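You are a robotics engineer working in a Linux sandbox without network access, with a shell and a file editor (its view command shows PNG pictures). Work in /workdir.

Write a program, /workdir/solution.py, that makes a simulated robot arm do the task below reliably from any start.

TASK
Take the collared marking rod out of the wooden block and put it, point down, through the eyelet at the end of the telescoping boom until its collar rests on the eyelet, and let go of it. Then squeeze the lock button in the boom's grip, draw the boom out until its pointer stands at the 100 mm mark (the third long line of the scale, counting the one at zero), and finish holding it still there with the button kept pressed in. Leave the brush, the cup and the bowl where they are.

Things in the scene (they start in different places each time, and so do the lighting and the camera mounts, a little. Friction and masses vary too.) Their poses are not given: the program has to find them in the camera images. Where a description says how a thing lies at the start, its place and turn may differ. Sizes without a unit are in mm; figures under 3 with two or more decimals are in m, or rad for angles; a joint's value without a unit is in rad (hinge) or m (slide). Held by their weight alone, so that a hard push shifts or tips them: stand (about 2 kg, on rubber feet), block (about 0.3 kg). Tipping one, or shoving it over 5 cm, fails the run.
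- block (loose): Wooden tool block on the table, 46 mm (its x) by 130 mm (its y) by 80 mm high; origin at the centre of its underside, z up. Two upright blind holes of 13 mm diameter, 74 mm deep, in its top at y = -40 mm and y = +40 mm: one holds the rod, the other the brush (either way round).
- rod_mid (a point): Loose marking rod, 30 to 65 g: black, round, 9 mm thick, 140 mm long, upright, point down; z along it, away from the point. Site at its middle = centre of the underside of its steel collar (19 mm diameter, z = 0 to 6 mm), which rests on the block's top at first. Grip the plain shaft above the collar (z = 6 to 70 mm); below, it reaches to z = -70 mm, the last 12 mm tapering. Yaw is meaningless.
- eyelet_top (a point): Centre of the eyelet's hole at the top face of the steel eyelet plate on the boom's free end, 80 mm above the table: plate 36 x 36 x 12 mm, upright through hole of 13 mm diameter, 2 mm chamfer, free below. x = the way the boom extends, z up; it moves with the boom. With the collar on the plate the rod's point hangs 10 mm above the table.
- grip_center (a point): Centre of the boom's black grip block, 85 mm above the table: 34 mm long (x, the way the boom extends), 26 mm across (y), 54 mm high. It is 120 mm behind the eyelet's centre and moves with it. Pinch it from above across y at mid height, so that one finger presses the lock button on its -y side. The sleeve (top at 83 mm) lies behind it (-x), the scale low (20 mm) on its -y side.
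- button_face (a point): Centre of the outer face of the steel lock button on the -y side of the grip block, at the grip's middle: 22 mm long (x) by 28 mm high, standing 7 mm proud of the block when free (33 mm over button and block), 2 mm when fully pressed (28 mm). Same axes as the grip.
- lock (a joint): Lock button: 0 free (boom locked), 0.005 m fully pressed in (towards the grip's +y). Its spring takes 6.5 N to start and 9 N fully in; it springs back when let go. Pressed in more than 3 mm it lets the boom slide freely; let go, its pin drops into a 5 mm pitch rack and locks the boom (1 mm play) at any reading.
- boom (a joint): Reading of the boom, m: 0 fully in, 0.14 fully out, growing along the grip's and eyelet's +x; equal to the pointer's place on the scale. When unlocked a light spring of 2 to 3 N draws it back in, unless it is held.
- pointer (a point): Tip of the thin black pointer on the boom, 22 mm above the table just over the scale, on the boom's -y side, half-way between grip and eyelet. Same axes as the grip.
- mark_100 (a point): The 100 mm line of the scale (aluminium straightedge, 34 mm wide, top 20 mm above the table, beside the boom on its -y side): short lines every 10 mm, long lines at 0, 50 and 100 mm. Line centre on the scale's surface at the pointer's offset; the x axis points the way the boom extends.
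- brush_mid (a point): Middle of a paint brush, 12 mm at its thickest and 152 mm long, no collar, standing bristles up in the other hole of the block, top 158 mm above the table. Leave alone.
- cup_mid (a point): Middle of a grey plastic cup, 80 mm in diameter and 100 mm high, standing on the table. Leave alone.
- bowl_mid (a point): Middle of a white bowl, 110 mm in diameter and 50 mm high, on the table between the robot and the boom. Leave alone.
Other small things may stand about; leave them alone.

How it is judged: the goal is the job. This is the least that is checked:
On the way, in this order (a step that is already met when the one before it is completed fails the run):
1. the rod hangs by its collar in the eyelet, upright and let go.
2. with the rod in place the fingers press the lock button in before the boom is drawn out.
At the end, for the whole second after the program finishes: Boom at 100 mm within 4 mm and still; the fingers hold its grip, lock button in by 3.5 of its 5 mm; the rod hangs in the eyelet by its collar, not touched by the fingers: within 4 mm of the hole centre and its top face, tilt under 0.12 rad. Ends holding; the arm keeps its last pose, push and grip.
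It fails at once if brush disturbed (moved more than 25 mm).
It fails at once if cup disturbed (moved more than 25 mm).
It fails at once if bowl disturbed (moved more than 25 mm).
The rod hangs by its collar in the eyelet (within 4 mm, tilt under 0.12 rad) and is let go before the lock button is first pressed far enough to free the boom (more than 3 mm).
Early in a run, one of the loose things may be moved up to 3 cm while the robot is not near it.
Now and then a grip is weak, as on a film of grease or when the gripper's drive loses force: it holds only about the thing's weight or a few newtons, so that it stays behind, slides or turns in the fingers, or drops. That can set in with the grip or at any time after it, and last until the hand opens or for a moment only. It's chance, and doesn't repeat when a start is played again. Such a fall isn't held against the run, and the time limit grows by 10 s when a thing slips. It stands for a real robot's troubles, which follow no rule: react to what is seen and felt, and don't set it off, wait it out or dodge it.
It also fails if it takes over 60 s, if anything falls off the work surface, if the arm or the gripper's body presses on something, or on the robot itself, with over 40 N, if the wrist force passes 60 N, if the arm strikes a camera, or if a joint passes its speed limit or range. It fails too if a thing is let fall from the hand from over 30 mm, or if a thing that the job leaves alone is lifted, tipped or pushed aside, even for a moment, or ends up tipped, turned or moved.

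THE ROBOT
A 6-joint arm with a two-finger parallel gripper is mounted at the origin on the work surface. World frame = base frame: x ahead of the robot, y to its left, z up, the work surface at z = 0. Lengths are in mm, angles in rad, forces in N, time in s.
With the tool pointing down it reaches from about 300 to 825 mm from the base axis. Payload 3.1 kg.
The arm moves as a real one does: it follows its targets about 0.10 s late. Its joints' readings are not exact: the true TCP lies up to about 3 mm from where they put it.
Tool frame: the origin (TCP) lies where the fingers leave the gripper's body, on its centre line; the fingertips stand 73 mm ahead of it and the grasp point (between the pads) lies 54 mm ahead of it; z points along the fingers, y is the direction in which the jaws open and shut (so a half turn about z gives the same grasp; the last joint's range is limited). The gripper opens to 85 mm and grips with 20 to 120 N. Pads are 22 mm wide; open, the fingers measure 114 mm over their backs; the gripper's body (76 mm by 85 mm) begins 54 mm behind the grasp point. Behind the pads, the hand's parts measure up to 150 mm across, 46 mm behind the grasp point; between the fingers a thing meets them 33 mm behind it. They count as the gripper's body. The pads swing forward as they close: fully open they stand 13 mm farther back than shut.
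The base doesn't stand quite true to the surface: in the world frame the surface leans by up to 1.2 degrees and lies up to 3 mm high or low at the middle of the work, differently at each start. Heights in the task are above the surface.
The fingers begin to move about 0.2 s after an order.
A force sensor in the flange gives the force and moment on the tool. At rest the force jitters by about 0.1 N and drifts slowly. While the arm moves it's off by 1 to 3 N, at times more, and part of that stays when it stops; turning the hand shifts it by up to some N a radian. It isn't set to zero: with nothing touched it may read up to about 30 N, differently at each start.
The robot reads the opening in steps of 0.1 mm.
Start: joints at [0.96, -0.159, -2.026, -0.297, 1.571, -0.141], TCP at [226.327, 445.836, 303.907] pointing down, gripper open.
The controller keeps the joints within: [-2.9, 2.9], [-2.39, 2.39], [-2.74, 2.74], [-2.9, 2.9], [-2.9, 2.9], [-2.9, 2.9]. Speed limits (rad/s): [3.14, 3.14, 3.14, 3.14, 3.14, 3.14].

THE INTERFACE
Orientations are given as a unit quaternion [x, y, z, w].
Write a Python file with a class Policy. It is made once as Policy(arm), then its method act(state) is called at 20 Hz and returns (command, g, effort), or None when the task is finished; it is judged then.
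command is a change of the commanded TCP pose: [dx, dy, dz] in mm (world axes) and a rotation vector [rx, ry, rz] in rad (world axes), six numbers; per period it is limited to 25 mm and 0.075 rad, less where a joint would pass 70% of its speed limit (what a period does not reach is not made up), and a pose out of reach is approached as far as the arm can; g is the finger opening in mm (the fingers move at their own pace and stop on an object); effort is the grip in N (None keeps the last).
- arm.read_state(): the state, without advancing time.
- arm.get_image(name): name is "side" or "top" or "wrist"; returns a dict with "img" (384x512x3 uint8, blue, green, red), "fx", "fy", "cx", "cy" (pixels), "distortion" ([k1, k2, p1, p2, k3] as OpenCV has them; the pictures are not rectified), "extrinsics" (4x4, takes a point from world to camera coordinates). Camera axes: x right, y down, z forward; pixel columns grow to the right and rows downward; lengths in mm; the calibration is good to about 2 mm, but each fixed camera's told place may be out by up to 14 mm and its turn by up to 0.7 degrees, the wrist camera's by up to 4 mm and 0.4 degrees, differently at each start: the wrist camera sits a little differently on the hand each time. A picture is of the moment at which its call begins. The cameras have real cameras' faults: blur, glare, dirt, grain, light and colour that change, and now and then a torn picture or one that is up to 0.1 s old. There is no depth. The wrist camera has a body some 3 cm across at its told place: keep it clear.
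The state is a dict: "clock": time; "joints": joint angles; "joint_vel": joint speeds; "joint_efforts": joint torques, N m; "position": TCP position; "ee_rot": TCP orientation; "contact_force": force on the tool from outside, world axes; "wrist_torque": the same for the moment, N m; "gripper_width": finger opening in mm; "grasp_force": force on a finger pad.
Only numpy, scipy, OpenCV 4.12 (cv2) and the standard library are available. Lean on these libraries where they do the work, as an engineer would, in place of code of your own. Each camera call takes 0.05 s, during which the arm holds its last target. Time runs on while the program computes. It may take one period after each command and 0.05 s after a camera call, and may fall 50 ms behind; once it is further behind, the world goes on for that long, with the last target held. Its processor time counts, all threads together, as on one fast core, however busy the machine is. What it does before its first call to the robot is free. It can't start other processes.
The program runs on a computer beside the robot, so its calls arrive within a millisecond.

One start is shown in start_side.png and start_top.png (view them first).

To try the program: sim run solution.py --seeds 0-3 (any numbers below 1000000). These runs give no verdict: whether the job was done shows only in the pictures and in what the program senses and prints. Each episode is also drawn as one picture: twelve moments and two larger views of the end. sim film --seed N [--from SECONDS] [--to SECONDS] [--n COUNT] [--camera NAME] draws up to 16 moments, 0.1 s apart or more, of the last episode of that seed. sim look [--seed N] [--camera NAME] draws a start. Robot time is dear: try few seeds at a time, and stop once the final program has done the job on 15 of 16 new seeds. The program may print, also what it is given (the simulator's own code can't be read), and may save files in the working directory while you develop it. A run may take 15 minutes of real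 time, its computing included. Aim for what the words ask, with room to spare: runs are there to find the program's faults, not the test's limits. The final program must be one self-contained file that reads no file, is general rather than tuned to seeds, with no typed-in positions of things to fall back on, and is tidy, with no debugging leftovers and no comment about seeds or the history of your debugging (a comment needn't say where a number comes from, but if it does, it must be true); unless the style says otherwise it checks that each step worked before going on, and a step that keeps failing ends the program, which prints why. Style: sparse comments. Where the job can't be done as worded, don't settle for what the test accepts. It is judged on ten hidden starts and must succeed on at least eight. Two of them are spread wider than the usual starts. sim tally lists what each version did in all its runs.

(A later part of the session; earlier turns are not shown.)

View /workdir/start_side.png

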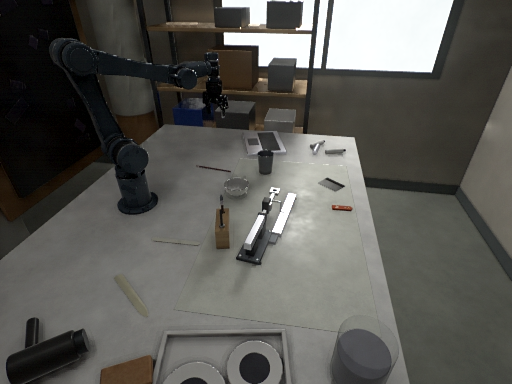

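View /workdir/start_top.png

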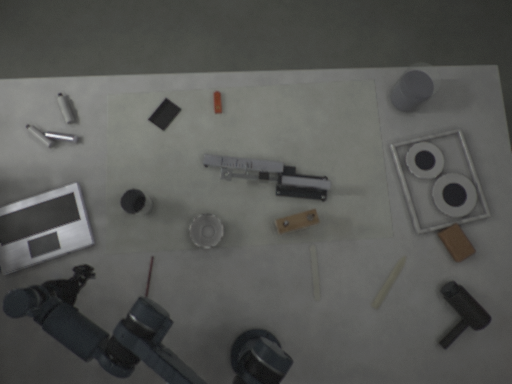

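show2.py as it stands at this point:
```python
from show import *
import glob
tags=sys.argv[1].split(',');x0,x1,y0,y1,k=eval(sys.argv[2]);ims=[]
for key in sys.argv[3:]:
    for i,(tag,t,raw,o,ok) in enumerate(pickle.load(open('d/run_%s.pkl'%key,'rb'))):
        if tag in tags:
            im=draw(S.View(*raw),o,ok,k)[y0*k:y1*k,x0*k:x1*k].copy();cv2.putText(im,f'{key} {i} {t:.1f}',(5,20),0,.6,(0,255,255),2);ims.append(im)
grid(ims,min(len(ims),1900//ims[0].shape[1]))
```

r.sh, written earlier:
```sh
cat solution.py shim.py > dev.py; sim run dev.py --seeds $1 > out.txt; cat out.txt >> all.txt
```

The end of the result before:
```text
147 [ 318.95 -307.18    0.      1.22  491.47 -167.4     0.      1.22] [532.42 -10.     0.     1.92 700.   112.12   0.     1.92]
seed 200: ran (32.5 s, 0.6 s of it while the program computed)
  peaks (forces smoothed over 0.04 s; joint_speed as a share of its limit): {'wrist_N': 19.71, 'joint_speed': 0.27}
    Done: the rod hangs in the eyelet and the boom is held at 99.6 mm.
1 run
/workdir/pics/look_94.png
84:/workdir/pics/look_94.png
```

```bash
cd /workdir; sim run solution.py --seeds 346 | grep -v "drawn,\|printed"; sim run solution.py --seeds 1000-1007 | tee fa.txt | grep -v "drawn,\|printed"
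```

```text
seed 346: ran (30.43 s, 0.93 s of it while the program computed)
  peaks (forces smoothed over 0.04 s; joint_speed as a share of its limit): {'wrist_N': 24.84, 'joint_speed': 0.32}
    Done: the rod hangs in the eyelet and the boom is held at 100.3 mm.
1 run
seed 1000: ran (31.17 s, 0.68 s of it while the program computed)
  peaks (forces smoothed over 0.04 s; joint_speed as a share of its limit): {'wrist_N': 20.97, 'joint_speed': 0.3}
    Done: the rod hangs in the eyelet and the boom is held at 100.3 mm.
seed 1001: ran (32.27 s, 0.57 s of it while the program computed)
  peaks (forces smoothed over 0.04 s; joint_speed as a share of its limit): {'wrist_N': 21.28, 'joint_speed': 0.28}
    Done: the rod hangs in the eyelet and the boom is held at 100.3 mm.
seed 1002: ran (31.13 s, 0.63 s of it while the program computed)
  peaks (forces smoothed over 0.04 s; joint_speed as a share of its limit): {'wrist_N': 24.03, 'joint_speed': 0.29}
    Done: the rod hangs in the eyelet and the boom is held at 99.8 mm.
seed 1003: ran (32.23 s, 0.63 s of it while the program computed)
  peaks (forces smoothed over 0.04 s; joint_speed as a share of its limit): {'wrist_N': 23.47, 'joint_speed': 0.42}
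    Done: the rod hangs in the eyelet and the boom is held at 100.0 mm.
seed 1004: ran (41.42 s, 0.77 s of it while the program computed)
  peaks (forces smoothed over 0.04 s; joint_speed as a share of its limit): {'wrist_N': 25.12, 'joint_speed': 0.37}
    4.3 s, finding the stand: the finger pads were not made out
    9.1 s, finding the stand: the scale and the boom were not made out
    Done: the rod hangs in the eyelet and the boom is held at 100.0 mm.
seed 1005: ran (32.02 s, 0.57 s of it while the program computed)
  peaks (forces smoothed over 0.04 s; joint_speed as a share of its limit): {'wrist_N': 26.8, 'joint_speed': 0.3}
    Done: the rod hangs in the eyelet and the boom is held at 100.1 mm.
seed 1006: ran (31.43 s, 0.63 s of it while the program computed)
  peaks (forces smoothed over 0.04 s; joint_speed as a share of its limit): {'wrist_N': 20.93, 'joint_speed': 0.3}
    Done: the rod hangs in the eyelet and the boom is held at 100.4 mm.
seed 1007: ran (31.39 s, 0.59 s of it while the program computed)
  peaks (forces smoothed over 0.04 s; joint_speed as a share of its limit): {'wrist_N': 18.58, 'joint_speed': 0.26}
    Done: the rod hangs in the eyelet and the boom is held at 99.9 mm.
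8 run
```

```bash
cd /workdir; cat > exp.py <<'E'

def once(self, step, name):
    self.attempt, self.detour = 0, DETOURS[0]
    try: yield from step()
    except Setback as e: print(e)
    raise Failure('stop')
Policy.persist=once
E
cat work.py exp.py shim.py > dev2.py; sim run dev2.py --seeds 1004 | tee out.txt; k=$(grep END out.txt | awk '{print $3}'); echo $k > key; python3 show2.py shift 0,512,0,384,3 $k
```

View /workdir/m.png

```text
seed 1004: ran (5.7 s, 0.15 s of it while the program computed)
  peaks (forces smoothed over 0.04 s; joint_speed as a share of its limit): {'wrist_N': 1.29, 'joint_speed': 0.26}
  printed:
     4.25   at [-0.11  0.12 -0.05] [-0.04  0.01  0.02]
     4.40 shift [ 2.62 -1.4   1.5 ] 0.5
    the finger pads were not made out
    Gave up: stop
    END 4.2 12_28
seed 1004 drawn, picture: /workdir/pics/film_74_1004.png
1 run
```

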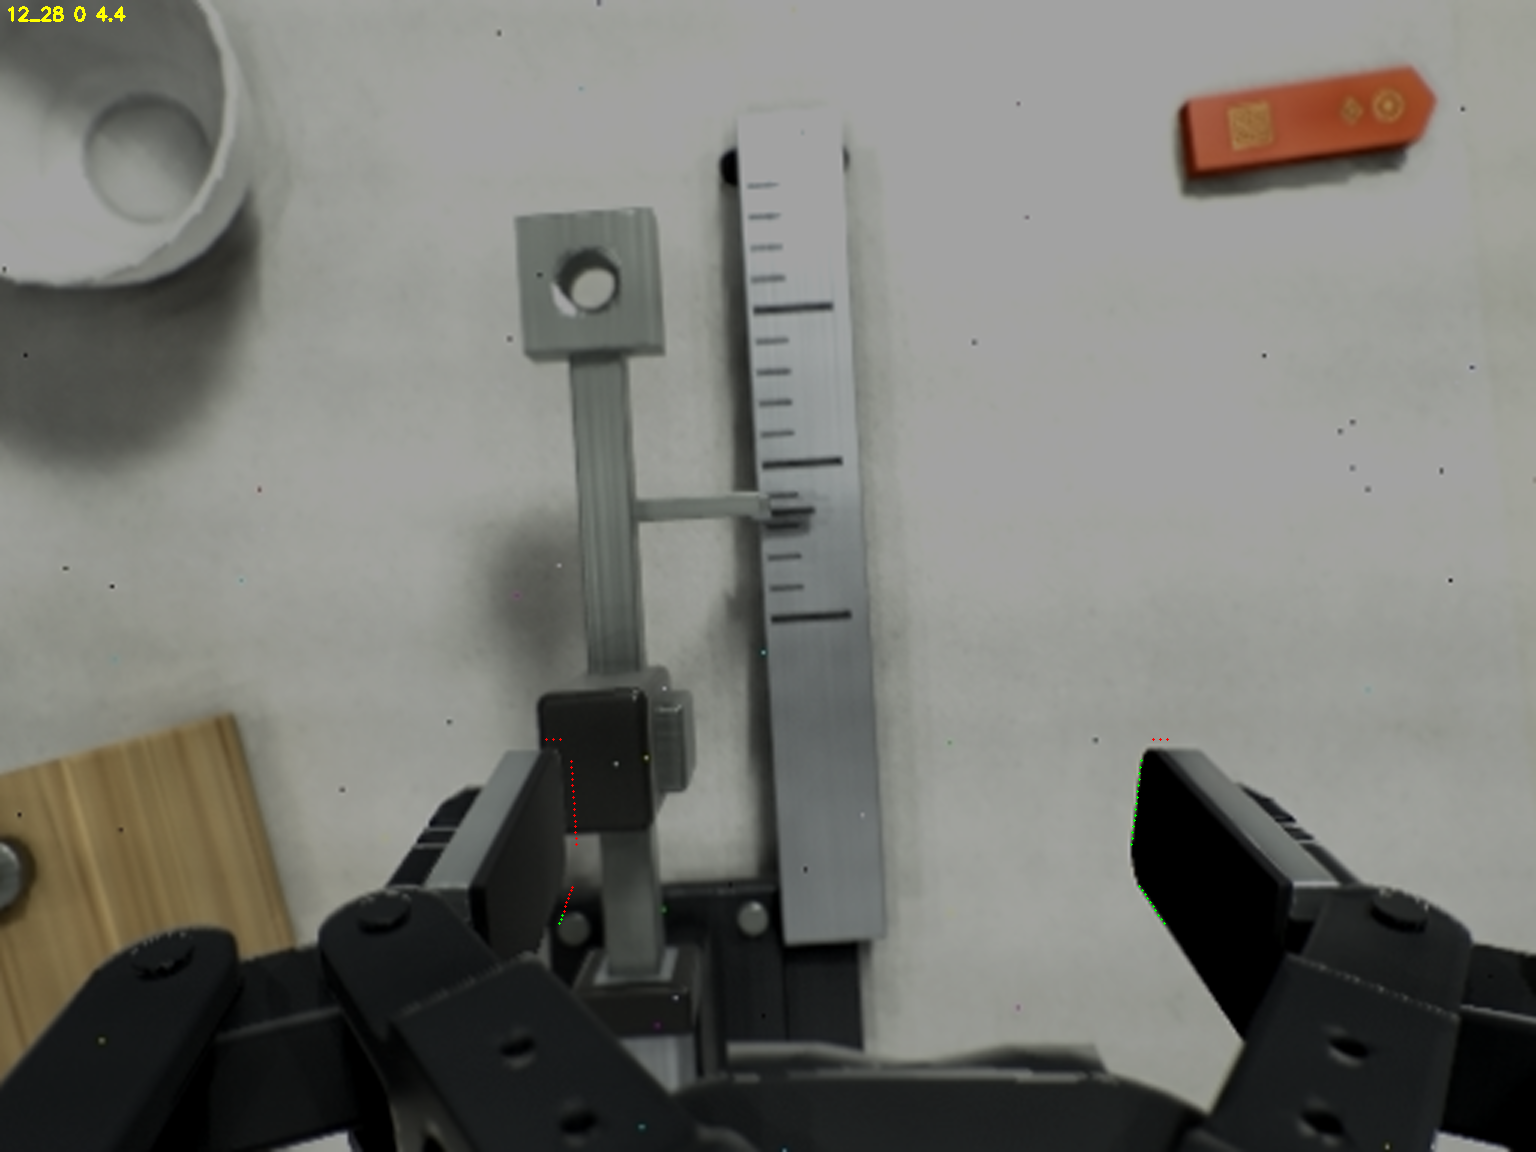

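```bash
cd /workdir && cat work.py
```

```bash
cd /workdir && cat r.sh; sim tally | tail -30
```

```text
"""Hang the marking rod in the boom's eyelet, then draw the boom out to its 100 mm mark.

Lengths are in mm. The stand's frame lies on the table under the boom's axis, level with the
scale's zero, x along the boom. The block's frame has x along its long side.
"""
from itertools import cycle

import cv2
import numpy as np
from scipy.ndimage import gaussian_filter1d, map_coordinates
from scipy.optimize import least_squares
from scipy.spatial.transform import Rotation

cv2.setNumThreads(1)

PERIOD = 0.05
UP = np.array([0.0, 0.0, 1.0])
GRASP_POINT = np.array([0.0, 0.0, 54.0])
START_POSITION, START_YAW = np.array([226.327, 445.836, 303.907]), 1.101
OPEN = 85.0
GRIP_FORCE = 45.0
TARGET_READING = 100.0
EYELET_HEIGHT = 80.0
ROD_HALF = 70.0
ROD_GRIP = 46.0                 # grasp point above the collar's underside
CLEAR_HEIGHT = 250.0            # TCP height at which the fingertips pass over everything
PRESSED_WIDTHS = 26.3, 28.5     # finger openings that hold the lock button in
LOOK_PITCH = 0.26               # turns the wrist camera straight down
DRAW_PITCH = 0.32               # lets the camera see the pointer past its bracket
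SCOOP_PITCH = np.pi / 4         # a lying rod is gripped at this slant, and stood up at the opposite one
DETOURS = np.array([[0, 0, 0], [15, 15, 0], [-10, 25, 10], [25, 0, 10]])    # each try looks from another spot


class Failure(Exception):
    """The job cannot go on."""


class Setback(Exception):
    """A step went wrong and may be tried again."""


def frame(origin, yaw=0.0, pitch=0.0, roll=0.0):
    T = np.eye(4)
    T[:3, :3] = Rotation.from_euler("ZYX", [yaw, pitch, roll]).as_matrix()
    T[:3, 3] = origin
    return T


def apply(T, points):
    return np.asarray(points, float) @ T[:3, :3].T + T[:3, 3]


def unit(v):
    return v / np.linalg.norm(v, axis=-1, keepdims=True)


def ramp(seconds):
    """Smooth progress from 0 to 1, one value a period."""
    t = np.linspace(0, 1, int(np.ceil(max(seconds, 0.2) / PERIOD)) + 1)[1:]
    return t * t * (3 - 2 * t)


def pointing_down(yaw, pitch=0.0):
    return Rotation.from_euler("ZYX", [yaw, -pitch, np.pi])


def hand_angles(rotation):
    return (rotation * pointing_down(0)).as_euler("ZYX")


def hand_frame(state):
    T = frame(state["position"])
    T[:3, :3] = Rotation.from_quat(state["ee_rot"]).as_matrix()
    return T


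def turnable(yaw, place):
    """The nearest yaw that the last joint allows the hand over a place."""
    bearing = np.arctan2(place[1], place[0]) - 0.15
    return np.clip(bearing + np.clip((yaw - bearing + np.pi) % (2 * np.pi) - np.pi, -2.6, 2.6), -3.1, 3.1)


def within_reach(position, rotation):
    """Whether the elbow is neither stretched nor folded up in this pose."""
    shoulder_height, stretched, wrist_link, hand_length, side_offset = 234.2, 694.4, 207.7, 159.9, 70.3
    fingers = rotation.apply(UP)
    wrist = position - hand_length * fingers
    base = frame(0, np.arctan2(wrist[1], wrist[0]) - np.arcsin(side_offset / np.linalg.norm(wrist[:2])))[:3, :3]
    wrist, fingers = wrist @ base, fingers @ base
    forearm_end = wrist[::2] - wrist_link * unit(np.array([-fingers[2], fingers[0]]))
    return 180 < np.linalg.norm(forearm_end - [0, shoulder_height]) < stretched - 15


# ---------------------------------------------------------------- pictures

class View:
    """The median of some shots, undistorted, with its camera."""

    def __init__(self, shots, hand, camera_shift):
        shot = shots[len(shots) // 2]
        self.hand = hand
        self.K = np.array([[shot["fx"], 0, shot["cx"]], [0, shot["fy"], shot["cy"]], [0, 0, 1]])
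        self.E = np.asarray(shot["extrinsics"], float) @ frame(-hand[:3, :3] @ camera_shift)
        self.centre = np.linalg.inv(self.E)[:3, 3]
        self.mount = apply(np.linalg.inv(hand), self.centre)
        img = np.median([s["img"] for s in shots], axis=0).astype(np.float32)
        maps = cv2.initUndistortRectifyMap(self.K, np.asarray(shot["distortion"], float), None, self.K,
                                           img.shape[1::-1], cv2.CV_32FC1)
        img = cv2.remap(img, *maps, cv2.INTER_LINEAR, borderMode=cv2.BORDER_REPLICATE)
        LOG('', None, None, None) if 0 else setattr(self, 'img', img)
        level = img.mean(axis=2) + 25
        self.grey = level / np.median(level)
        self.light = np.log(self.grey)
        self.strokes = cv2.morphologyEx(self.light, cv2.MORPH_BLACKHAT, np.ones((7, 7), np.uint8))
        self.bars = cv2.morphologyEx(self.light, cv2.MORPH_BLACKHAT, np.ones((13, 13), np.uint8))
        warmth = (img[..., 2] - img[..., 0]) / level
        self.warmth = warmth - np.median(warmth)
        self.wood = np.clip(self.warmth / 0.35, 0, 1)
        self.pale_wood = np.clip(self.warmth / 0.2, 0, 1)

    @property
    def fingers_row(self):
        """The row of the wrist picture below which the open fingers may show."""
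        return int(self.project(apply(self.hand, [14, 0, 62]))[1])

    def project(self, points):
        p = apply(self.E, points) @ self.K.T
        return p[..., :2] / p[..., 2:]

    def sample(self, feature, pixels):
        return map_coordinates(getattr(self, feature), np.moveaxis(pixels[..., ::-1], -1, 0), order=1, cval=np.nan)

    def rectify(self, feature, T, z, half, step):
        """The plane at height z of frame T, on a grid of half[0] by half[1] cells to either side."""
        grid = np.array([[step, 0, -half[0] * step], [0, step, -half[1] * step], [0, 0, z], [0, 0, 1]])
        image = getattr(self, feature)
        return cv2.warpPerspective(image, self.K @ (self.E @ T)[:3] @ grid, tuple(2 * half + 1),
                                   flags=cv2.INTER_LINEAR | cv2.WARP_INVERSE_MAP,
                                   borderValue=float(np.median(image[::8, ::8])))


def kernel(inner, outer, step):
    """Mean over the inner boxes (x0, x1, y0, y1) less the mean over what they leave of the outer ones."""
    half = np.ceil(np.abs(inner + outer).reshape(-1, 2, 2).max(axis=(0, 2)) / step).astype(int)
    x, y = np.meshgrid(*(np.arange(-h, h + 1) * step for h in half))
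    a, b = (np.any([(x0 <= x) & (x <= x1) & (y0 <= y) & (y <= y1) for x0, x1, y0, y1 in boxes], axis=0)
            for boxes in (inner, outer))
    b &= ~a
    return (a / a.sum() - b / b.sum()).astype(np.float32)


def matches(view, pattern, centre, span, yaws, step):
    """Score and [x, y, z, yaw] of a pattern's best match within span of centre at each yaw, best first.

    A pattern is a list of flat layers: (feature, height, weight, inner boxes, outer boxes).
    """
    layers = [(feature, z, weight * kernel(inner, outer, step)) for feature, z, weight, inner, outer in pattern]
    n = int(span / step)
    outside = np.hypot(*np.mgrid[-n:n + 1, -n:n + 1]) > n
    found = []
    for yaw in yaws:
        T = frame(centre, yaw)
        score = sum(cv2.matchTemplate(view.rectify(feature, T, z, n + np.array(k.shape[::-1]) // 2, step), k, cv2.TM_CCORR)
                    for feature, z, k in layers)
        score[outside] = -np.inf
        _, top, _, at = cv2.minMaxLoc(score)
        found.append((top, np.r_[apply(T, [(at[0] - n) * step, (at[1] - n) * step, 0]), yaw]))
    return sorted(found, key=lambda match: -match[0])


def search(*args):
    return matches(*args)[0]


def guesses(view, pattern, centre, span, yaws):
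    """The two likeliest places of a pattern within the arm's reach, in turn."""
    poses = [pose for _, pose in matches(view, pattern, centre, span, yaws, 5) if 280 < np.hypot(*pose[:2]) < 825]
    if not poses:
        raise Failure("the top camera does not show the block and the stand within reach")
    return cycle(poses[:1] + [pose for pose in poses if np.linalg.norm(pose[:2] - poses[0][:2]) > 100][:1])


# An outline is an array of rows [point, tangent, kind] that runs anticlockwise as the camera sees it.
# The kind tells how its inside compares with its outside; a STROKE is a thin dark line.
DARK, BRIGHT, EITHER, STROKE = 1, -1, 0, 2
PROFILE_STEP = 0.5


def line(a, b, kind, spacing=3.0):
    a, b = np.array(a, float), np.array(b, float)
    n = max(1, round(np.linalg.norm(b - a) / spacing))
    points = a + np.outer((np.arange(n) + 0.5) / n, b - a)
    return np.c_[points, np.tile(np.r_[unit(b - a), kind], (n, 1))]


def rectangle(x, y, z, kind):
    corners = [(-x, -y, z), (x, -y, z), (x, y, z), (-x, y, z)]
    return np.vstack([line(corners[i - 1], corners[i], kind) for i in range(4)])


def arc(radius, z, angles, kind):
    c, s, one = np.cos(angles), np.sin(angles), np.ones(len(angles))
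    return np.c_[radius * c, radius * s, z * one, -s, c, 0 * one, kind * one]


def place(T, outline):
    return np.c_[apply(T, outline[:, :3]), outline[:, 3:6] @ T[:3, :3].T, outline[:, 6]]


def edge_profiles(view, feature, outline, reach):
    """Pixels and normals of an outline, and the edge strength along each normal."""
    at = view.project(outline[:, :3])
    along = unit(view.project(outline[:, :3] + outline[:, 3:6]) - at)
    normal = np.c_[-along[:, 1], along[:, 0]]
    pixels = at[:, None] + np.arange(-reach - 2.5, reach + 2.6, PROFILE_STEP)[:, None] * normal[:, None]
    profile = np.mean([view.sample(feature, pixels + k * along[:, None]) for k in (-1, 0, 1)], axis=0)
    profile -= profile.mean(axis=1, keepdims=True)
    slope = gaussian_filter1d(profile, 1.2, order=1, mode="nearest") / PROFILE_STEP
    ridge = gaussian_filter1d(profile, 1.8, order=2, mode="nearest") / PROFILE_STEP ** 2
    kind = outline[:, 6:]
    strength = np.select([kind == EITHER, kind == STROKE], [np.abs(slope), 1.5 * ridge], slope * kind)
    return at, normal, np.nan_to_num(strength[:, 4:-4])


def edge_scores(view, feature, outlines, cap):
    """Mean edge strength under each of some outlines of equal length."""
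    strength = edge_profiles(view, feature, np.vstack(outlines), 1)[2].max(axis=1)
    return np.clip(strength, 0, cap).reshape(len(outlines), -1).mean(axis=1)


def fit(view, feature, model, start, sigma, reaches=(4, 2.5, 1.5), floor=0.012):
    """Fits the outline model(p) to the picture. Returns p and which of the points lie on an edge."""
    p = start = np.array(start, float)
    sigma = np.array(sigma, float)
    for reach in reaches:
        at, normal, strength = edge_profiles(view, feature, model(p), reach)
        offsets = np.arange(-reach, reach + 0.1, PROFILE_STEP)
        a, b, c = strength[:, :-2], strength[:, 1:-1], strength[:, 2:]
        merit = b * ((b > a) & (b >= c) & (b > floor)) * np.exp(-0.5 * (offsets / reach) ** 2)
        peak = np.arange(len(at)), merit.argmax(axis=1)
        found, a, b, c = merit[peak] > 0, a[peak], b[peak], c[peak]
        shift = offsets[peak[1]] + 0.5 * PROFILE_STEP * (a - c) / np.minimum(a - 2 * b + c, -1e-9)
        target = at + np.where(found, shift, 0)[:, None] * normal
        weight = found * np.sqrt(np.clip(b / (4 * floor), 0, 1))

        def miss(q):
            return ((view.project(model(q)[:, :3]) - target) * normal).sum(axis=1)

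        def cost(d):
            q = p + d * sigma
            r = miss(q) / (0.35 * reach)
            return np.r_[weight * np.sign(r) * np.sqrt(np.log1p(r * r)), (q - start) / sigma]

        p = p + sigma * least_squares(cost, np.zeros(len(p)), xtol=1e-3, ftol=1e-3, max_nfev=10).x
    return p, found & (np.abs(miss(p)) < 1.0)


# ---------------------------------------------------------------- the things

MARKS = [(x, -67.5 if x % 50 == 0 else -53.0) for x in range(0, 141, 10)]
MARK_START = -42.0
ALL_READINGS = np.arange(0.0, 141.0)

BLOCK_FROM_AFAR = [("pale_wood", 60, 1, [(-62, 62, -22, 22)], [(-90, 90, -50, 50)])]
BLOCK_TOP = [("pale_wood", 80, 1, [(-65, 65, -23, 23)], [(-75, 75, -33, 33)])]
# Base plate, sleeve, boom and scale.
STAND_FROM_AFAR = [("light", 15, -1, [(-253, -88, -39, 39), (-146, -107, -61, -39)], [(-275, -60, -80, 60)]),
                   ("light", 83, 0.8, [(-245, -110, -10, 10)], [(-245, -110, -26, 26)]),
                   ("bars", 50, 1.5, [(-88, 110, -40, 15)], [(-88, 180, -110, 70)]),
                   ("light", 30, -0.5, [(-88, 160, -74, 10)], [(-88, 200, -120, 70)])]
SCALE_MARKS = [("strokes", 20, 1, [(x - 1, x + 1, end, MARK_START) for x, end in MARKS], [(-25, 155, -72, -42)])]
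ROD_FROM_AFAR = [(feature, 0, weight, [(-66, 66, -3, 3)], [(-80, 80, -14, 14)])
                 for feature, weight in (("bars", 1), ("wood", -1))]
# Shaft, collar, blunt end and taper, with x towards the point.
LYING_ROD = [("light", 0, -1, [(-70, -8, -3.5, 3.5), (2, 58, -3.5, 3.5)], [(-76, 76, -9, 9)]),
             ("light", 0, 0.5, [(-5.5, -0.5, -3, 3)], [(-12, 6, -3, 3)]),
             ("light", 0, -0.4, [(-69, -65, -3.5, 3.5)], [(-75, -71, -3.5, 3.5)]),
             ("light", 0, -0.6, [(62, 68, -1, 1)], [(62, 68, 3, 4), (62, 68, -4, -3)])]

BLOCK = rectangle(65, 23, 80, BRIGHT)
SCALE = np.vstack([part for x, end in MARKS for part in (
    line((x, end + 1.5, 20), (x, MARK_START - 1, 20), STROKE),
    line((x - 0.1, end, 20), (x + 0.1, end, 20), DARK),
    line((x + 0.1, MARK_START, 20), (x - 0.1, MARK_START, 20), DARK))])
EYELET = place(frame([60, 0, 0]), rectangle(18, 18, EYELET_HEIGHT, EITHER))
GRIP = place(frame([-60, 0, 0]), rectangle(16.5, 12.5, 112, DARK))
POINTER = line((0, -59, 22), (0, -54, 22), STROKE, 0.8)
BOOM = np.vstack([EYELET, GRIP, POINTER])
LEFT_PAD = [((11, -43.5, 60), (11, -46.5, 60)), ((-7, -42.5, 60), (8, -42.5, 60)), ((-11, -42.5, 46), (-11, -42.5, 56))]
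OPEN_PADS = np.vstack([line(a, b, DARK, 1) for a, b in LEFT_PAD] +
                      [line(np.multiply(b, (1, -1, 1)), np.multiply(a, (1, -1, 1)), DARK, 1) for a, b in LEFT_PAD])
# Fingers, links, knuckles and body of the partly open hand: half sizes in x and y, and span in z.
HAND = np.vstack([np.mgrid[-x:x:3j, -y:y:13j, z0:z1:12j].reshape(3, -1).T
                  for x, y, z0, z1 in ((11, 26, 38, 73), (18, 45, 20, 38), (20, 68, -10, 20), (42, 45, -160, 0))])


def shaft(z0, z1):
    """Both sides of the rod's shaft, for a rod whose x axis is turned to the camera."""
    return np.vstack([line((0, -4.5, z1), (0, -4.5, z0), DARK), line((0, 4.5, z0), (0, 4.5, z1), DARK)])


NEAR_SIDE = np.linspace(-1.5, 1.5, 13)
ROD_FROM_ABOVE = np.vstack([arc(9.5, 0, NEAR_SIDE * 0.7, EITHER), arc(9.5, 6, NEAR_SIDE * 0.8, DARK),
                            shaft(-58, -34), arc(4.5, -58, NEAR_SIDE, DARK)])
ROD_FROM_ASIDE = np.vstack([arc(9.5, 0, NEAR_SIDE * 0.8, EITHER), arc(9.5, 6, NEAR_SIDE * 0.8, EITHER), shaft(-56, -14),
                            line((0, -4.3, -59), (0, -1.2, -69), DARK, 1), line((0, 1.2, -69), (0, 4.3, -59), DARK, 1)])
ROD_TOP = arc(4.3, ROD_HALF, np.linspace(-1.8, 1.8, 21), DARK)


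class Stand:
    def __init__(self, pose, reading):
        self.pose, self.reading = np.array(pose), reading
        self.frame = frame(pose[:3], *pose[3:])
        self.yaw = pose[3]
        self.up = self.frame[:3, 2]
        self.eyelet = apply(self.frame, [reading + 60, 0, EYELET_HEIGHT])

    def over_table(self, xy, height):
        return np.r_[xy, self.pose[2] - (xy - self.pose[:2]) @ self.up[:2] + height]
< truncated lines 320-543 >
...rest."""
        yield from self.move(position, rotation, speed, limit)
        yield from self.settle()
        LOG("  at", None, None, None, self.state["position"] - self.position, np.degrees((Rotation.from_quat(self.state["ee_rot"]) * self.rotation.inv()).as_rotvec()))
        reached = Rotation.from_quat(self.state["ee_rot"])
        if np.linalg.norm(self.state["position"] - position) > 8 or (reached * self.rotation.inv()).magnitude() > 0.03:
            self.position, self.rotation = np.array(self.state["position"]), reached
            raise Setback("the arm did not reach its pose")

    def put_camera_at(self, point, rotation):
        yield from self.go_to(point - rotation.apply(self.camera_mount), rotation)

    def rise_to(self, height):
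        if self.position[2] < height:
            yield from self.move(np.r_[self.position[:2], height])

    def set_fingers(self, opening):
        self.opening = opening
        yield from self.wait(0.3)
        for _ in range(20):
            before = self.state["gripper_width"]
            yield from self.wait(0.1)
            if abs(self.state["gripper_width"] - before) < 0.2:
                break

    # Sensing

    def zero_force(self):
        self.tare = np.array(self.state["contact_force"])

    def force(self):
        return self.state["contact_force"] - self.tare

    def look(self, camera="wrist"):
        shots = [self.arm.get_image(camera)]
        hand = hand_frame(self.arm.read_state())
        shots += [self.arm.get_image(camera) for _ in range(2)]
        return View(shots, hand, self.camera_shift * (camera == "wrist"))

    def survey(self):
        rough = Stand(np.r_[next(self.stand_guesses), 0, 0], 0)
        spot = apply(rough.frame, [30, -15, 330] + self.detour)
        yield from self.put_camera_at(spot, pointing_down(turnable(rough.yaw, spot), LOOK_PITCH))
        self.camera_shift = self.camera_shift + find_camera_shift(self.look())
        self.stand = find_stand(self.look(), rough, 70, 0.21, ALL_READINGS)

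    # The rod

    def hang_rod(self):
        if not self.rod_out:
            yield from self.pick_from_block()
            self.rod_out = True
        elif not self.holds_rod():
            if (yield from self.inspect_boom()):
                return
            yield from self.pick_from_table()
        yield from self.insert()
        if not (yield from self.inspect_boom()):
            raise Setback("the rod is not in the eyelet")

    def yaw_over_block(self, block):
        """Along the block, as near to the boom's direction as the last joint allows."""
        yaw = self.stand.yaw + (block[3] - self.stand.yaw + np.pi / 2) % np.pi - np.pi / 2
        bearing = np.arctan2(block[1], block[0])
        return np.clip(yaw, bearing - 2.2, bearing + 2.2)

    def pick_from_block(self):
        self.opening = OPEN
        yield from self.rise_to(CLEAR_HEIGHT)
        rough = next(self.block_guesses) if self.block is None else self.block
        yield from self.put_camera_at(np.r_[rough[:2], 340] + self.detour / 2,
                                      pointing_down(self.yaw_over_block(rough), LOOK_PITCH))
        view = self.look()
        self.block = find_block(view, rough)
        holes = apply(frame(self.block[:3], self.block[3]), [[-40, 0, 80], [40, 0, 80]])
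        (other, _), (score, collar) = sorted((find_collar(view, hole) for hole in holes), key=lambda found: found[0])
        if score < max(0.6, other + 0.15):
            self.rod_out = self.rod is not None
            raise Setback("no collar shows on the block")
        rotation = pointing_down(self.yaw_over_block(self.block))
        yield from self.go_to(collar + 165 * UP, rotation)
        score, collar = find_collar(self.look(), collar)
        if score < 0.5:
            raise Setback("the collar does not show from above the rod")

        self.opening = 40.0
        grasp = collar + ROD_GRIP * UP - rotation.apply(GRASP_POINT)
        yield from self.go_to(grasp, speed=150, limit=12)
        yield from self.set_fingers(0.0)
        x, _, z = apply(np.linalg.inv(hand_frame(self.state)), collar) - GRASP_POINT
        self.rod = HeldRod([x, 0, z, 0])
        LOG("gripped", None, None, None, x, z, self.state["gripper_width"], self.state["grasp_force"])
        if self.holds_rod():
            before = self.look()
            yield from self.move(grasp + 28 * self.stand.up, speed=100)
            yield from self.wait(0.15)
            slide = collar_slide(before, self.look(), self.rod)
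            if slide <= 1 + 2 * self.attempt and self.state["grasp_force"] > GRIP_FORCE / 2:
                yield from self.move(grasp + 160 * self.stand.up, speed=200)
            else:
                yield from self.lower_rod(collar, 1)
                yield from self.set_fingers(40.0)
        if not self.holds_rod():
            raise Setback("the rod did not come up with the hand")

    def locate_fallen_rod(self):
        self.opening = OPEN
        yield from self.rise_to(CLEAR_HEIGHT)
        rotation = pointing_down(self.stand.yaw, LOOK_PITCH)
        ahead = self.stand.frame[:3, 0]
        for centre in (apply(self.stand.frame, [self.stand.reading + 90, 70, 0]), self.block[:3]):
            yield from self.put_camera_at(np.r_[(centre - 120 * ahead)[:2], 480], rotation)
            overview = self.look()
            rough = spot_fallen_rod(overview, self.stand, centre, 280)
            if rough is not None:
                height = 340 if np.linalg.norm(rough[:2] - self.block[:2]) < 200 else 280
                yield from self.put_camera_at(np.r_[rough[:2] - 25 * ahead[:2], height], rotation)
                view = self.look()
                collar, heading = find_fallen_rod(view, rough)
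                if not room_for_hand(overview, collar, heading) or not room_for_hand(view, collar, heading):
                    raise Failure("the rod fell too close to other things")
                return collar, heading
        raise Failure("the rod fell and is nowhere to be seen")

    def plan_scoop(self, collar, heading):
        """A slanted grip on the lying rod that the arm reaches, clear of stand and block."""
        rotation = pointing_down(turnable(heading, collar), SCOOP_PITCH)
        for distance in (32, 44, 56):
            pinch = collar - distance * frame(0, heading)[:3, 0]
            grasp = pinch + 21 * UP - rotation.apply(GRASP_POINT)
            hand = grasp - 6 * UP + rotation.apply(HAND)
            if (all(within_reach(grasp + lift * UP, rotation) for lift in (0, 90, 180))
                    and not touches(hand, self.stand.frame, self.stand.boxes())
                    and not touches(hand, frame(self.block[:3], self.block[3]), [(-65, 65, -23, 23, 160)])):
                return distance, pinch, grasp, rotation
        raise Failure("the rod fell where the hand cannot get at it")

    def pick_from_table(self):
        collar, heading = yield from self.locate_fallen_rod()
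        distance, pinch, grasp, rotation = self.plan_scoop(collar, heading)
        above = grasp + 180 * UP
        self.opening = 32.0
        yield from self.move(above, rotation)
        yield from self.move(grasp + 60 * UP, speed=200, limit=8)
        yield from self.go_to(grasp, speed=70, limit=8)
        self.zero_force()
        while self.force()[2] < 4 and self.position[2] > grasp[2] - 20:
            yield from self.command(self.position - 10 * PERIOD * UP)
        LOG("table", None, None, None, self.state["position"] - grasp, self.force())
        yield from self.command(np.r_[self.position[:2], self.state["position"][2] + 0.5])
        yield from self.set_fingers(0.0)
        x, _, z = apply(np.linalg.inv(hand_frame(self.state)), pinch) - GRASP_POINT
        self.rod = HeldRod([x - z * np.tan(SCOOP_PITCH), 0, distance + z / np.cos(SCOOP_PITCH), SCOOP_PITCH])
        LOG("scooped", self.look(), None, None, self.rod.p, self.state["gripper_width"], self.force())
        yield from self.move(above, speed=200, limit=10)
        if not self.holds_rod():
            raise Setback("the rod did not come up from the table")

    def holds_rod(self):
        return 3 < self.state["gripper_width"] < 12

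    def hand_over_eyelet(self, offset):
        """The hand's pose with the rod upright and its collar at an offset from the eyelet, in the stand's axes."""
        axes = self.stand.frame[:3, :3]
        backwards = abs(hand_angles(self.rotation)[0] - self.stand.yaw) > 2
        rotation = Rotation.from_matrix(axes) * pointing_down(np.pi * backwards, -self.rod.tilt)
        return self.stand.eyelet + axes @ offset - rotation.apply(self.rod.collar), rotation

    def insert(self):
        if self.rod.slanted:
            yield from self.move(*self.hand_over_eyelet([0, 45, ROD_HALF + 120]))
        yield from self.go_to(*self.hand_over_eyelet([0, 45, ROD_HALF + 50] + self.detour))
        view = self.look()
        if not self.holds_rod():
            raise Setback("the rod fell from the fingers")
        self.rod = find_held_rod(view, self.rod)
        if not self.rod.slanted:
            self.stand = find_stand(view, self.stand, 40, 0.105, self.stand.reading + np.arange(-2, 3), EYELET)
        yield from self.move(*self.hand_over_eyelet([0, 0, ROD_HALF + 35]), limit=10)
        for x, y in ((0, 0), (7, 0), (-7, 0), (0, 7), (0, -7)):
            yield from self.go_to(*self.hand_over_eyelet([x, y, ROD_HALF + 12]), limit=8)
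            gap = yield from self.lower_rod(self.stand.eyelet, -6)
            LOG("lowered", None, None, None, gap, self.force(), self.state["gripper_width"], self.state["grasp_force"])
            if gap < 50 or not self.holds_rod():
                yield from self.set_fingers(45.0)
                yield from self.move(self.position + self.rotation.apply([0, 0, -70]))
                return
            yield from self.move(self.position + 10 * UP)
        raise Setback("the rod's point does not find the hole")

    def lower_rod(self, seat, least_gap):
        """Lowers the rod until it meets something. Returns the collar's height over its seat."""
        self.zero_force()
        while True:
            gap = (apply(hand_frame(self.state), self.rod.collar) - seat) @ self.stand.up
            if self.force()[2] > (4 if gap < 10 else 7) or gap < least_gap or not self.holds_rod():
                yield from self.command(np.r_[self.position[:2], self.state["position"][2]])
                return gap
            speed = np.interp(gap, [4, 14, 52, 60], [10, 35, 35, 20])
            sideways = self.force()[:2] - np.clip(self.force()[:2], -2, 2)
            yield from self.command(self.position + np.r_[np.clip(0.05 * sideways, -0.4, 0.4), 0]
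                                    - speed * PERIOD * self.stand.up)

    # The boom

    def inspect_boom(self):
        """Finds the stand afresh. Returns whether the rod hangs in the eyelet."""
        self.opening = 60.0
        yield from self.rise_to(CLEAR_HEIGHT)
        spot = apply(self.stand.frame, [self.stand.reading - 10, 10, 320] + self.detour)
        yield from self.put_camera_at(spot, pointing_down(self.stand.yaw, DRAW_PITCH))
        view = self.look()
        self.stand = find_stand(view, self.stand, 40, 0.105, ALL_READINGS)
        return rod_hangs(view, self.stand)

    def draw_boom(self):
        if self.attempt:
            yield from self.set_fingers(60.0)
            self.stand = Stand(self.stand.pose, self.reading_at_hand())
            if not (yield from self.inspect_boom()):
                raise Setback("the rod is not in the eyelet")
        yield from self.squeeze_grip()
        for _ in range(3):
            yield from self.slide_boom(TARGET_READING - self.stand.reading)
            self.read_boom()
            reading = self.stand.reading
            if abs(reading - TARGET_READING) < 1.5:
                yield from self.wait(0.5)
                self.read_boom()
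                if abs(self.stand.reading - reading) < 0.4:
                    return
        raise Setback("the boom does not come to rest at the mark")

    def squeeze_grip(self):
        rotation = Rotation.from_matrix(self.stand.frame[:3, :3]) * pointing_down(0, DRAW_PITCH)
        grasp = apply(self.stand.frame, [self.stand.reading - 60, -2.5, 89]) - rotation.apply(GRASP_POINT)
        yield from self.move(grasp + 50 * UP, rotation)
        self.opening = 42.0
        yield from self.go_to(grasp, speed=150, limit=12)
        self.zero_force()
        self.felt = np.zeros(3)
        for self.opening in np.arange(36.0, 25.0, -0.6):
            yield from self.follow_grip(0)
        self.opening = 0.0
        for _ in range(12):
            yield from self.follow_grip(0)
        self.read_boom()

    def follow_grip(self, advance):
        """Advances along the boom. Across it the hand yields to the force, leaning lightly down on the stand."""
        axes = self.stand.frame[:3, :3]
        self.felt += 0.5 * (self.force() @ axes - self.felt)
        lead = (self.position - self.state["position"]) @ axes
        lead[0] += advance
        lead[1:] = 0.2 * (self.felt[1:] - np.clip(self.felt[1:], [-1.5, 2], [1.5, 5]))
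        yield from self.command(self.state["position"] + axes @ lead)

    def check_button(self):
        width, force = self.state["gripper_width"], self.state["grasp_force"]
        if not PRESSED_WIDTHS[0] < width < PRESSED_WIDTHS[1] or force < GRIP_FORCE / 3:
            raise Setback(f"the button is not held in firmly (fingers {width:.1f} mm apart, {force:.0f} N)")

    def reading_at_hand(self):
        """The reading that the boom has if its grip is centred between the pads."""
        return apply(np.linalg.inv(self.stand.frame) @ hand_frame(self.state), GRASP_POINT)[0] + 60

    def read_boom(self):
        view = self.look()
        self.state = self.arm.read_state()
        self.check_button()
        self.stand = find_stand(view, self.stand, 10, 0.035, self.reading_at_hand() + np.arange(-22, 12))
        slip = self.reading_at_hand() - self.stand.reading
        LOG("slip", None, None, None, slip, self.state["gripper_width"], self.state["grasp_force"], self.stand.frame[:3, :3].T @ self.force())
        if abs(slip) > 6:
            raise Setback(f"the grip slid {slip:.0f} mm in the fingers")

    def slide_boom(self, distance):
        """Under load the arm trails its target by some mm, so the target runs on until the hand has arrived."""
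        along = self.stand.frame[:3, 0]
        goal, sense, speed = self.state["position"] @ along + distance, np.sign(distance), 0.0
        while (left := sense * (goal - self.state["position"] @ along)) > 0.4:
            speed = min(speed + 5, 40, 3 + 1.8 * left)
            yield from self.follow_grip(sense * speed * PERIOD)
            self.check_button()
            if abs(self.felt[0]) > 12 or abs((self.position - self.state["position"]) @ along) > 25:
                raise Setback("the boom does not slide")
        yield from self.wait(0.4)
```

```text
cat work.py shim.py > dev.py; sim run dev.py --seeds $1 > out.txt; cat out.txt >> all.txt
versions 1-13: 37 runs
version 14, dev2.py: 2 runs, on seeds 16,21; peak wrist force 19 N, highest fall 126 mm, largest shift of a thing to be left alone 3 mm
version 15, dev2.py: 1 runs, on seeds 21; peak wrist force 8 N, highest fall 139 mm, largest shift of a thing to be left alone 2 mm
version 16, dev2.py: 1 runs, on seeds 21; peak wrist force 3 N, highest fall 108 mm, largest shift of a thing to be left alone 2 mm
version 17, dev2.py: 1 runs, on seeds 21; peak wrist force 9 N, highest fall 139 mm, largest shift of a thing to be left alone 2 mm
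version 18, dev2.py: 1 runs, on seeds 21; peak wrist force 18 N, highest fall 126 mm, largest shift of a thing to be left alone 2 mm
version 19, dev2.py: 1 runs, on seeds 18; peak wrist force 3 N, highest fall 95 mm, largest shift of a thing to be left alone 4 mm
version 20, dev2.py: 1 runs, on seeds 9; peak wrist force 21 N, highest fall 0 mm, largest shift of a thing to be left alone 3 mm
version 21, solution.py: 8 runs, on seeds 100-107; peak wrist force 25 N, highest fall 0 mm, largest shift of a thing to be left alone 4 mm
version 22, dev.py: 2 runs, on seeds 104,106; peak wrist force 26 N, highest fall 0 mm, largest shift of a thing to be left alone 4 mm
version 23, solution.py: 8 runs, on seeds 200-207; peak wrist force 28 N, highest fall 0 mm, largest shift of a thing to be left alone 4 mm
version 24, solution.py as it stands: 10 runs, on seeds 200,346,1000-1007; peak wrist force 27 N, highest fall 0 mm, largest shift of a thing to be left alone 5 mm
version 25, dev2.py: 1 runs, on seeds 1004; peak wrist force 1 N, highest fall 0 mm, largest shift of a thing to be left alone 0 mm
```

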